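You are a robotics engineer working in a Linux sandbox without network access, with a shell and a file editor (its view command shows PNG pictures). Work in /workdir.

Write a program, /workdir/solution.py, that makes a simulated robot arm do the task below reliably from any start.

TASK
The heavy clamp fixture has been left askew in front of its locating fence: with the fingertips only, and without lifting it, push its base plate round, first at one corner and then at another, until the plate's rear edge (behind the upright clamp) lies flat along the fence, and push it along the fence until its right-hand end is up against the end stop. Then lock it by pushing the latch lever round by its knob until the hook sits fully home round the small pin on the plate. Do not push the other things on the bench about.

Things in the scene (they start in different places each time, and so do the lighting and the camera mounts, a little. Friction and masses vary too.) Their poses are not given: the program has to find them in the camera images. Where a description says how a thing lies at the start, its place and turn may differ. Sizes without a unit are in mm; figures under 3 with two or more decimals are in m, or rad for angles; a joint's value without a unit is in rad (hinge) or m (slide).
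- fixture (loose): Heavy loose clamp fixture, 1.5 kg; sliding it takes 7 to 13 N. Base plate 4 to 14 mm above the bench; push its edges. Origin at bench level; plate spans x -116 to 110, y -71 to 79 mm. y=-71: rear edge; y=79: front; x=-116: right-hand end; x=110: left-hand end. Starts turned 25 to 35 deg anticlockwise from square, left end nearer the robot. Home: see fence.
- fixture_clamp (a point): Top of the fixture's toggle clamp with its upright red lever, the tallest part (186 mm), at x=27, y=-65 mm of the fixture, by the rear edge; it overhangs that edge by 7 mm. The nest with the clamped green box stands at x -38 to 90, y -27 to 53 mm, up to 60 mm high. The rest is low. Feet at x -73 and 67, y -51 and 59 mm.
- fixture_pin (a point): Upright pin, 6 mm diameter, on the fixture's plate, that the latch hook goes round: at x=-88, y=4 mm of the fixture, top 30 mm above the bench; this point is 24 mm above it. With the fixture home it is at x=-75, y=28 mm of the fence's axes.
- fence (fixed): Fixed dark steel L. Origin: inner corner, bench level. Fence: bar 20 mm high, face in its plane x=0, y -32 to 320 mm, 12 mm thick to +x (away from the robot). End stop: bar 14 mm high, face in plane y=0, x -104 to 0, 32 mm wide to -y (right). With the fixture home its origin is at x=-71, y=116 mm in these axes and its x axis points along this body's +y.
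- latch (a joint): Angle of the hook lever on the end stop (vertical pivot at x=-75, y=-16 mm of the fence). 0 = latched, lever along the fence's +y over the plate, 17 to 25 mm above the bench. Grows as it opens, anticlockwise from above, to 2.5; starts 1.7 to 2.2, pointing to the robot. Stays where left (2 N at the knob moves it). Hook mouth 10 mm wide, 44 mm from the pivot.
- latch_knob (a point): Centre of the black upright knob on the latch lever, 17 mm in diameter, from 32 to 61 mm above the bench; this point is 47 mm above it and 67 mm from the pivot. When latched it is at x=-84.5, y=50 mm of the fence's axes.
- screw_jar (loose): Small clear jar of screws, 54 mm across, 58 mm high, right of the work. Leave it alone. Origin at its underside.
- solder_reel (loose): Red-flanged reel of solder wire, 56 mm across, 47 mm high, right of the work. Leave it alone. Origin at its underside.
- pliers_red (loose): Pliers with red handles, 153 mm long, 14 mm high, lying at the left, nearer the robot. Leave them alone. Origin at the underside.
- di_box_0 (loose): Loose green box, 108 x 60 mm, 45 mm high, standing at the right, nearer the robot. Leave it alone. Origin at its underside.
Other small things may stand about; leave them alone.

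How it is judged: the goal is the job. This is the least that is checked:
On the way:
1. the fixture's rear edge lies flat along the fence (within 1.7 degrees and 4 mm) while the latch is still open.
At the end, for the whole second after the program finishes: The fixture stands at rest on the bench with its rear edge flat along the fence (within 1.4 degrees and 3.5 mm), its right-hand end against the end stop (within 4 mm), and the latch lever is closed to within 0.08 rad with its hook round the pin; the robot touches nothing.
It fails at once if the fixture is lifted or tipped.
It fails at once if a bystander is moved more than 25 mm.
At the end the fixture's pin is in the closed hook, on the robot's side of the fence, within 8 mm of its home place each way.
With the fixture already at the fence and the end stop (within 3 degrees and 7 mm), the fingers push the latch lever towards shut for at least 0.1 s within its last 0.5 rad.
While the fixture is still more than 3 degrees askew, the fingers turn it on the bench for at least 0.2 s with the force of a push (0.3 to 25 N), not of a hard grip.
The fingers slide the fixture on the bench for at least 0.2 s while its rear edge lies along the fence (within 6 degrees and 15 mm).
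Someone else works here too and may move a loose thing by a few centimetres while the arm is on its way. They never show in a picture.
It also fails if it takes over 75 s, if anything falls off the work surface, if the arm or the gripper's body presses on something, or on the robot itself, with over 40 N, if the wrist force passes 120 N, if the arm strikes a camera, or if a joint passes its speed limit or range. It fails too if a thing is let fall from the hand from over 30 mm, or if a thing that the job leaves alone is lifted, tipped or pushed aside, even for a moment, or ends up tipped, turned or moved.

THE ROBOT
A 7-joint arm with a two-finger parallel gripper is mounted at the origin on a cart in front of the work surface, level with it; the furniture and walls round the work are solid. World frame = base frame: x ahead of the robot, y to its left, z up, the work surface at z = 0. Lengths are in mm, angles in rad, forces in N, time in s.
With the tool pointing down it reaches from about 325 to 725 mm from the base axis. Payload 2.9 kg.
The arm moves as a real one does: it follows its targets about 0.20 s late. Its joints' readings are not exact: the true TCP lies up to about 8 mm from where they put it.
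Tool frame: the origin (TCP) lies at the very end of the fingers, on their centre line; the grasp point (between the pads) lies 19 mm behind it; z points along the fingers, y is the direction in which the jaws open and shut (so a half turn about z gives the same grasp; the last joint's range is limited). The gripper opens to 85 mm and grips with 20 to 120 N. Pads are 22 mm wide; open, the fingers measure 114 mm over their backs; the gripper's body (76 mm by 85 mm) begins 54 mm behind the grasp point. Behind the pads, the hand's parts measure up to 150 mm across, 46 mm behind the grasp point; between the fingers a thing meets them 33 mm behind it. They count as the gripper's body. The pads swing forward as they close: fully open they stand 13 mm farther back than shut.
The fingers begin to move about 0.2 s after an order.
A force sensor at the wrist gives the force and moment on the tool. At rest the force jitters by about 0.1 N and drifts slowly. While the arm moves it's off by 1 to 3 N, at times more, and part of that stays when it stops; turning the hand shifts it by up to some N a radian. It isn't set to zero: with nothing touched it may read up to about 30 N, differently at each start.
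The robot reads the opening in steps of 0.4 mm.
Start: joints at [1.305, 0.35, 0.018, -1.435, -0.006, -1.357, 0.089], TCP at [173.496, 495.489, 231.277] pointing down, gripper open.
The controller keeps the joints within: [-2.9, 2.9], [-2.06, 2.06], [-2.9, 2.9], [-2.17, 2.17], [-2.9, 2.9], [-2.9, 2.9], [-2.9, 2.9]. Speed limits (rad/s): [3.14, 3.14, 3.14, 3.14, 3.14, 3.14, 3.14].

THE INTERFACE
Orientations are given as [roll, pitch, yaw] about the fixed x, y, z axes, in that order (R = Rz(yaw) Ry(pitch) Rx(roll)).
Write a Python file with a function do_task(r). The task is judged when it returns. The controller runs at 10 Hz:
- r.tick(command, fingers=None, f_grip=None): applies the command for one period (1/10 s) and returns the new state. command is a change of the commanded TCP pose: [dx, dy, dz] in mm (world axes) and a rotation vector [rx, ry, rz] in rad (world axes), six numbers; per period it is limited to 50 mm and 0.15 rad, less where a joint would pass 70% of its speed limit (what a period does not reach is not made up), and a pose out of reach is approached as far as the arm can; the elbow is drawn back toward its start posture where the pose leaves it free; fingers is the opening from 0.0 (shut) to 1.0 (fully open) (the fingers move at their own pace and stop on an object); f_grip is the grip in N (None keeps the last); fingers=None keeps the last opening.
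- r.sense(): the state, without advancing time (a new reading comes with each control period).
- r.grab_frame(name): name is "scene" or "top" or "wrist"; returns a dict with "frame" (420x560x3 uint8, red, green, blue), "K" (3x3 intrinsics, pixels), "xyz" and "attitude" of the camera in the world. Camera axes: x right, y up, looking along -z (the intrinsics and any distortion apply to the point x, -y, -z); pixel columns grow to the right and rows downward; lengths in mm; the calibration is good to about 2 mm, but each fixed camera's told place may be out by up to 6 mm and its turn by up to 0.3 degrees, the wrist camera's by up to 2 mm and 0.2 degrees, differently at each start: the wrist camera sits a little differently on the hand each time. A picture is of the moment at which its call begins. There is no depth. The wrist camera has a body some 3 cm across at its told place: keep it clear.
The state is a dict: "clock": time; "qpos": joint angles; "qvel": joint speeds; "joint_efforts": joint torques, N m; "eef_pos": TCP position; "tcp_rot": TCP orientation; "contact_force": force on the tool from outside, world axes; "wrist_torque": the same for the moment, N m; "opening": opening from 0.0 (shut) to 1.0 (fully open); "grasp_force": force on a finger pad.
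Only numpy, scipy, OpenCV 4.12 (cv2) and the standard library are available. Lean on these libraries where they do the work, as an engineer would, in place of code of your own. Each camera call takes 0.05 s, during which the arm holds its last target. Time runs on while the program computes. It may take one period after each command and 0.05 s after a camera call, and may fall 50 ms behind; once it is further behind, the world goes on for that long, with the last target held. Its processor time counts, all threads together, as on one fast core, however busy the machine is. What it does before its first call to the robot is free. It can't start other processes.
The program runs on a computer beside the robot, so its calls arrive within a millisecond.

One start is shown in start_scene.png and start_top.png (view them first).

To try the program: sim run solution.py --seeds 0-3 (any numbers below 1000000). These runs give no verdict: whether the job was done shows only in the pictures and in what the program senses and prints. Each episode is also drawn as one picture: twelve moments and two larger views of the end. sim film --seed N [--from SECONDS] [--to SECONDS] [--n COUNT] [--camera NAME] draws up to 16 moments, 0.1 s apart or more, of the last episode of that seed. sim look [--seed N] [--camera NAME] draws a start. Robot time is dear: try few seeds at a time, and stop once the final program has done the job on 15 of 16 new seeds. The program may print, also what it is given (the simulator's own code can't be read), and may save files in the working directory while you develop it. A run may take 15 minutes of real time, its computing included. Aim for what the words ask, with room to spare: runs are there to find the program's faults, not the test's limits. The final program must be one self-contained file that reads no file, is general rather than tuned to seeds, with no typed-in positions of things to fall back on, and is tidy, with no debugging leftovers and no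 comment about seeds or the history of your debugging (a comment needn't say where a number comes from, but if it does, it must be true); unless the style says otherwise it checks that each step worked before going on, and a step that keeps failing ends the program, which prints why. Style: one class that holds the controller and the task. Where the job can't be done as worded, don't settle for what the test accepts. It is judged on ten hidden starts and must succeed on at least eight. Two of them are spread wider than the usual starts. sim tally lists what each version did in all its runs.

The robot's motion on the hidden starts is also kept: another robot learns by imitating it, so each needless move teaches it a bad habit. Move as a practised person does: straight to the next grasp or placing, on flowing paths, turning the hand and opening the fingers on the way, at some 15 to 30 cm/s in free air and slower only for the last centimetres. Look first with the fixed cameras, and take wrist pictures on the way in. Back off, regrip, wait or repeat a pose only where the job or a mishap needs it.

View /workdir/start_scene.png

View /workdir/start_top.png

```bash
cd /workdir; ls -la; sim --help; sim run --help; sim look --help; sim film --help; nproc; python3 -c "import matplotlib; print('mpl')"
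```

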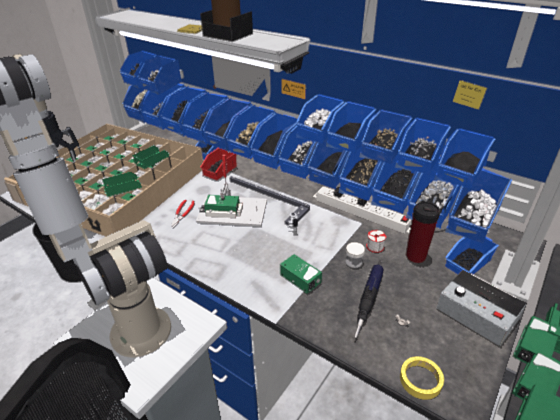

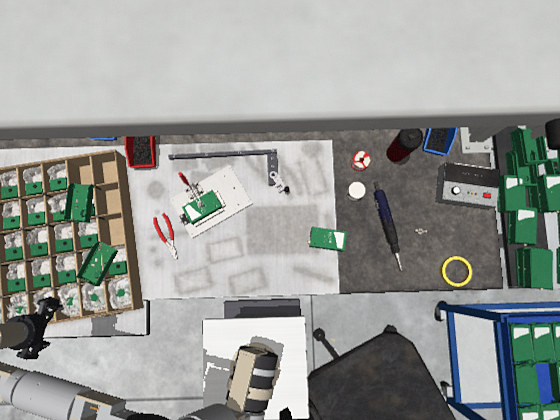

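```text
total 756
drwxr-xr-x  3 agent agent   4096 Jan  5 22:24 .
drwxr-xr-x 23 root  root    4096 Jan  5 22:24 ..
drwxr-xr-x  2 agent agent   4096 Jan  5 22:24 pics
-rw-r--r--  1 agent agent 390379 Jan  1  1970 start_scene.png
-rw-r--r--  1 agent agent 368394 Jan  1  1970 start_top.png
usage: sim [-h] {run,look,film,tally} ...

positional arguments:
  {run,look,film,tally}

options:
  -h, --help            show this help message and exit
usage: sim run [-h] [--seeds SEEDS] [--film] program

positional arguments:
  program

options:
  -h, --help     show this help message and exit
  --seeds SEEDS
  --film
usage: sim look [-h] [--seed SEED] [--camera CAMERA]

options:
  -h, --help       show this help message and exit
  --seed SEED
  --camera CAMERA
usage: sim film [-h] [--seed SEED] [--from START] [--to STOP] [--n N]
                [--camera CAMERA]

options:
  -h, --help       show this help message and exit
  --seed SEED
  --from START
  --to STOP
  --n N
  --camera CAMERA
4
Traceback (most recent call last):
  File "<string>", line 1, in <module>
    import matplotlib; print('mpl')
    ^^^^^^^^^^^^^^^^^
ModuleNotFoundError: No module named 'matplotlib'
```

```bash
cd /workdir; mkdir -p d; cat > p0.py <<'E'
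import pickle, numpy as np, time
def do_task(r):
    s=r.sense()
    fr={n:r.grab_frame(n) for n in ("scene","top","wrist")}
    print(s)
    for n,f in fr.items(): print(n,{k:v for k,v in f.items() if k!='frame'})
    pickle.dump((s,fr),open('d/p0_%d.pkl'%int(abs(fr['top']['xyz'][0])*1000),'wb'))
E
sim run p0.py --seeds 0-3; ls d pics
```

```text
seed 0: ran (1.45 s)
  peaks (forces smoothed over 0.04 s; joint_speed as a share of its limit): {'wrist_N': 0.01, 'joint_speed': 0.0}
  printed:
    {'clock': 0.0, 'qpos': array([ 1.30186406,  0.35469418,  0.02230246, -1.43476395, -0.00616553,
           -1.35754642,  0.09058689]), 'qvel': array([-0.00159131, -0.00069963, -0.00159092,  0.00137347, -0.00012247,
            0.00211727,  0.00093483]), 'joint_efforts': array([-2.22281581e-02, -2.34529739e+01, -1.10817344e+00,  1.72624127e+01,
           -2.07057480e+00, -4.17060028e-02,  2.16128991e-02]), 'eef_pos': array([173.00743841, 495.82835916, 228.44116665]), 'tcp_rot': array([-3.14035492,  0.00545886,  1.23356185]), 'contact_force': array([  5.45095672,  10.6480424 , -17.84639802]), 'wrist_torque': array([ 0.26160051, -0.3295825 , -0.11827297]), 'grasp_force': 0.0, 'opening': 0.9988875878220139}
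    scene {'K': array([[431.35481583,   0.        , 275.77437835],
           [  0.        , 431.35481583, 208.20102557],
           [  0.        ,   0.        ,   1.        ]]), 'xyz': array([-353.31656932, -706.2454661 ,  888.16500968]), 'attitude': array([ 0.92817372,  0.0270884 , -0.96068859])}
    top {'K': array([[444.68689755,   0.        , 277.73078764],
           [  0.        , 444.68689755, 206.94199629],
           [  0.        ,   0.        ,   1.        ]]), 'xyz': array([ 276.59688359,  -56.6341894 , 1425.85573056]), 'attitude': array([ 0.16642049, -0.01576605, -1.56817474])}
    wrist {'K': array([[332.13860369,   0.        , 277.31084254],
           [  0.        , 332.13860369, 211.35889727],
           [  0.        ,   0.        ,   1.        ]]), 'xyz': array([217.22609681, 555.92825413, 370.82333737]), 'attitude': array([-0.28762578,  0.00059806, -0.33671066])}
seed 1: ran (1.45 s)
  peaks (forces smoothed over 0.04 s; joint_speed as a share of its limit): {'wrist_N': 0.01, 'joint_speed': 0.0}
  printed:
    {'clock': 0.0, 'qpos': array([ 1.30187601,  0.35470513,  0.02228579, -1.43477585, -0.00616215,
           -1.3575148 ,  0.09056326]), 'qvel': array([-1.33980074e-03, -6.08778976e-05,  1.69055283e-03,  2.86140661e-03,
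            9.34332096e-05,  8.11724560e-04,  1.42758658e-03]), 'joint_efforts': array([-1.90779854e-02, -2.34295337e+01, -1.09690485e+00,  1.72903158e+01,
           -2.04969450e+00, -3.27032944e-02,  2.12458875e-02]), 'eef_pos': array([173.00920246, 495.83198705, 228.43132757]), 'tcp_rot': array([-3.14035624,  0.00545002,  1.2335811 ]), 'contact_force': array([  1.63299672, -10.02895243,  -4.59863969]), 'wrist_torque': array([-0.11094085,  0.02983201, -0.11750026]), 'grasp_force': 0.0, 'opening': 0.9988875878220139}
    scene {'K': array([[431.35481583,   0.        , 275.77437835],
           [  0.        , 431.35481583, 208.20102557],
           [  0.        ,   0.        ,   1.        ]]), 'xyz': array([-337.14546625, -687.86062847,  890.83415327]), 'attitude': array([ 0.93504798,  0.00367656, -0.94761574])}
    top {'K': array([[444.68689755,   0.        , 277.73078764],
           [  0.        , 444.68689755, 206.94199629],
           [  0.        ,   0.        ,   1.        ]]), 'xyz': array([ 276.37311383,  -67.32478395, 1421.37197813]), 'attitude': array([ 0.14228188, -0.01747167, -1.58991327])}
    wrist {'K': array([[332.13860369,   0.        , 277.31084254],
           [  0.        , 332.13860369, 211.35889727],
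           [  0.        ,   0.        ,   1.        ]]), 'xyz': array([217.22637717, 555.92811935, 370.82326197]), 'attitude': array([-0.28762578,  0.00059806, -0.33671066])}
seed 2: ran (1.45 s)
  peaks (forces smoothed over 0.04 s; joint_speed as a share of its limit): {'wrist_N': 0.01, 'joint_speed': 0.0}
  printed:
    {'clock': 0.0, 'qpos': array([ 1.3018921 ,  0.35470554,  0.02229348, -1.43476506, -0.00617516,
           -1.35750521,  0.09057123]), 'qvel': array([ 1.20082425e-03,  6.25366274e-04,  8.64262699e-04,  1.19561677e-04,
           -1.18890595e-04, -6.58796651e-05,  8.95919076e-04]), 'joint_efforts': array([-2.26510297e-02, -2.34510492e+01, -1.13193819e+00,  1.72621570e+01,
           -2.06415309e+00, -4.01151446e-02, -3.74146592e-03]), 'eef_pos': array([173.00348057, 495.84268821, 228.43552962]), 'tcp_rot': array([-3.14036446,  0.00542918,  1.23359911]), 'contact_force': array([ -0.40602243,  -3.9220735 , -15.28279246]), 'wrist_torque': array([ 0.13011997,  0.21344859, -0.0592738 ]), 'grasp_force': 0.0, 'opening': 0.9988875878220139}
    scene {'K': array([[431.35481583,   0.        , 275.77437835],
           [  0.        , 431.35481583, 208.20102557],
           [  0.        ,   0.        ,   1.        ]]), 'xyz': array([-357.98152563, -706.54543582,  896.75717456]), 'attitude': array([ 0.92659346, -0.0019109 , -0.94438963])}
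    top {'K': array([[444.68689755,   0.        , 277.73078764],
           [  0.        , 444.68689755, 206.94199629],
           [  0.        ,   0.        ,   1.        ]]), 'xyz': array([ 262.64503648,  -74.84934954, 1450.24094974]), 'attitude': array([ 0.16237967, -0.00572991, -1.59991994])}
    wrist {'K': array([[332.13860369,   0.        , 277.31084254],
           [  0.        , 332.13860369, 211.35889727],
           [  0.        ,   0.        ,   1.        ]]), 'xyz': array([217.22751905, 555.92789732, 370.82354551]), 'attitude': array([-0.28762578,  0.00059806, -0.33671066])}
seed 3: ran (1.45 s)
  peaks (forces smoothed over 0.04 s; joint_speed as a share of its limit): {'wrist_N': 0.01, 'joint_speed': 0.0}
  printed:
    {'clock': 0.0, 'qpos': array([ 1.30188051,  0.35470339,  0.02228154, -1.43476642, -0.00614606,
           -1.35752109,  0.090575  ]), 'qvel': array([ 0.00030303,  0.00096482, -0.0005059 ,  0.00052002, -0.00095218,
           -0.00154034,  0.00067162]), 'joint_efforts': array([ 1.14696087e-03, -2.34410394e+01, -1.11970028e+00,  1.72407501e+01,
           -2.06476249e+00, -2.65098199e-02,  2.61379734e-02]), 'eef_pos': array([173.00452526, 495.83454693, 228.43511151]), 'tcp_rot': array([-3.14034174,  0.00544651,  1.2335664 ]), 'contact_force': array([ 4.9888019 , -0.09089845,  0.32752684]), 'wrist_torque': array([-0.00069676, -0.06771995, -0.03974911]), 'grasp_force': 0.0, 'opening': 0.9988875878220139}
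    scene {'K': array([[431.35481583,   0.        , 275.77437835],
           [  0.        , 431.35481583, 208.20102557],
           [  0.        ,   0.        ,   1.        ]]), 'xyz': array([-348.42854415, -694.86930318,  901.02117944]), 'attitude': array([ 0.93210449, -0.02227568, -0.9134744 ])}
    top {'K': array([[444.68689755,   0.        , 277.73078764],
           [  0.        , 444.68689755, 206.94199629],
           [  0.        ,   0.        ,   1.        ]]), 'xyz': array([ 277.8953468 ,  -75.27547097, 1445.15785464]), 'attitude': array([ 0.14935002, -0.00886216, -1.58315152])}
    wrist {'K': array([[332.13860369,   0.        , 277.31084254],
           [  0.        , 332.13860369, 211.35889727],
           [  0.        ,   0.        ,   1.        ]]), 'xyz': array([217.22652661, 555.92805823, 370.82324109]), 'attitude': array([-0.28762578,  0.00059806, -0.33671066])}
4 run
d:
p0_262645.pkl
p0_276373.pkl
p0_276596.pkl
p0_277895.pkl

pics:
```

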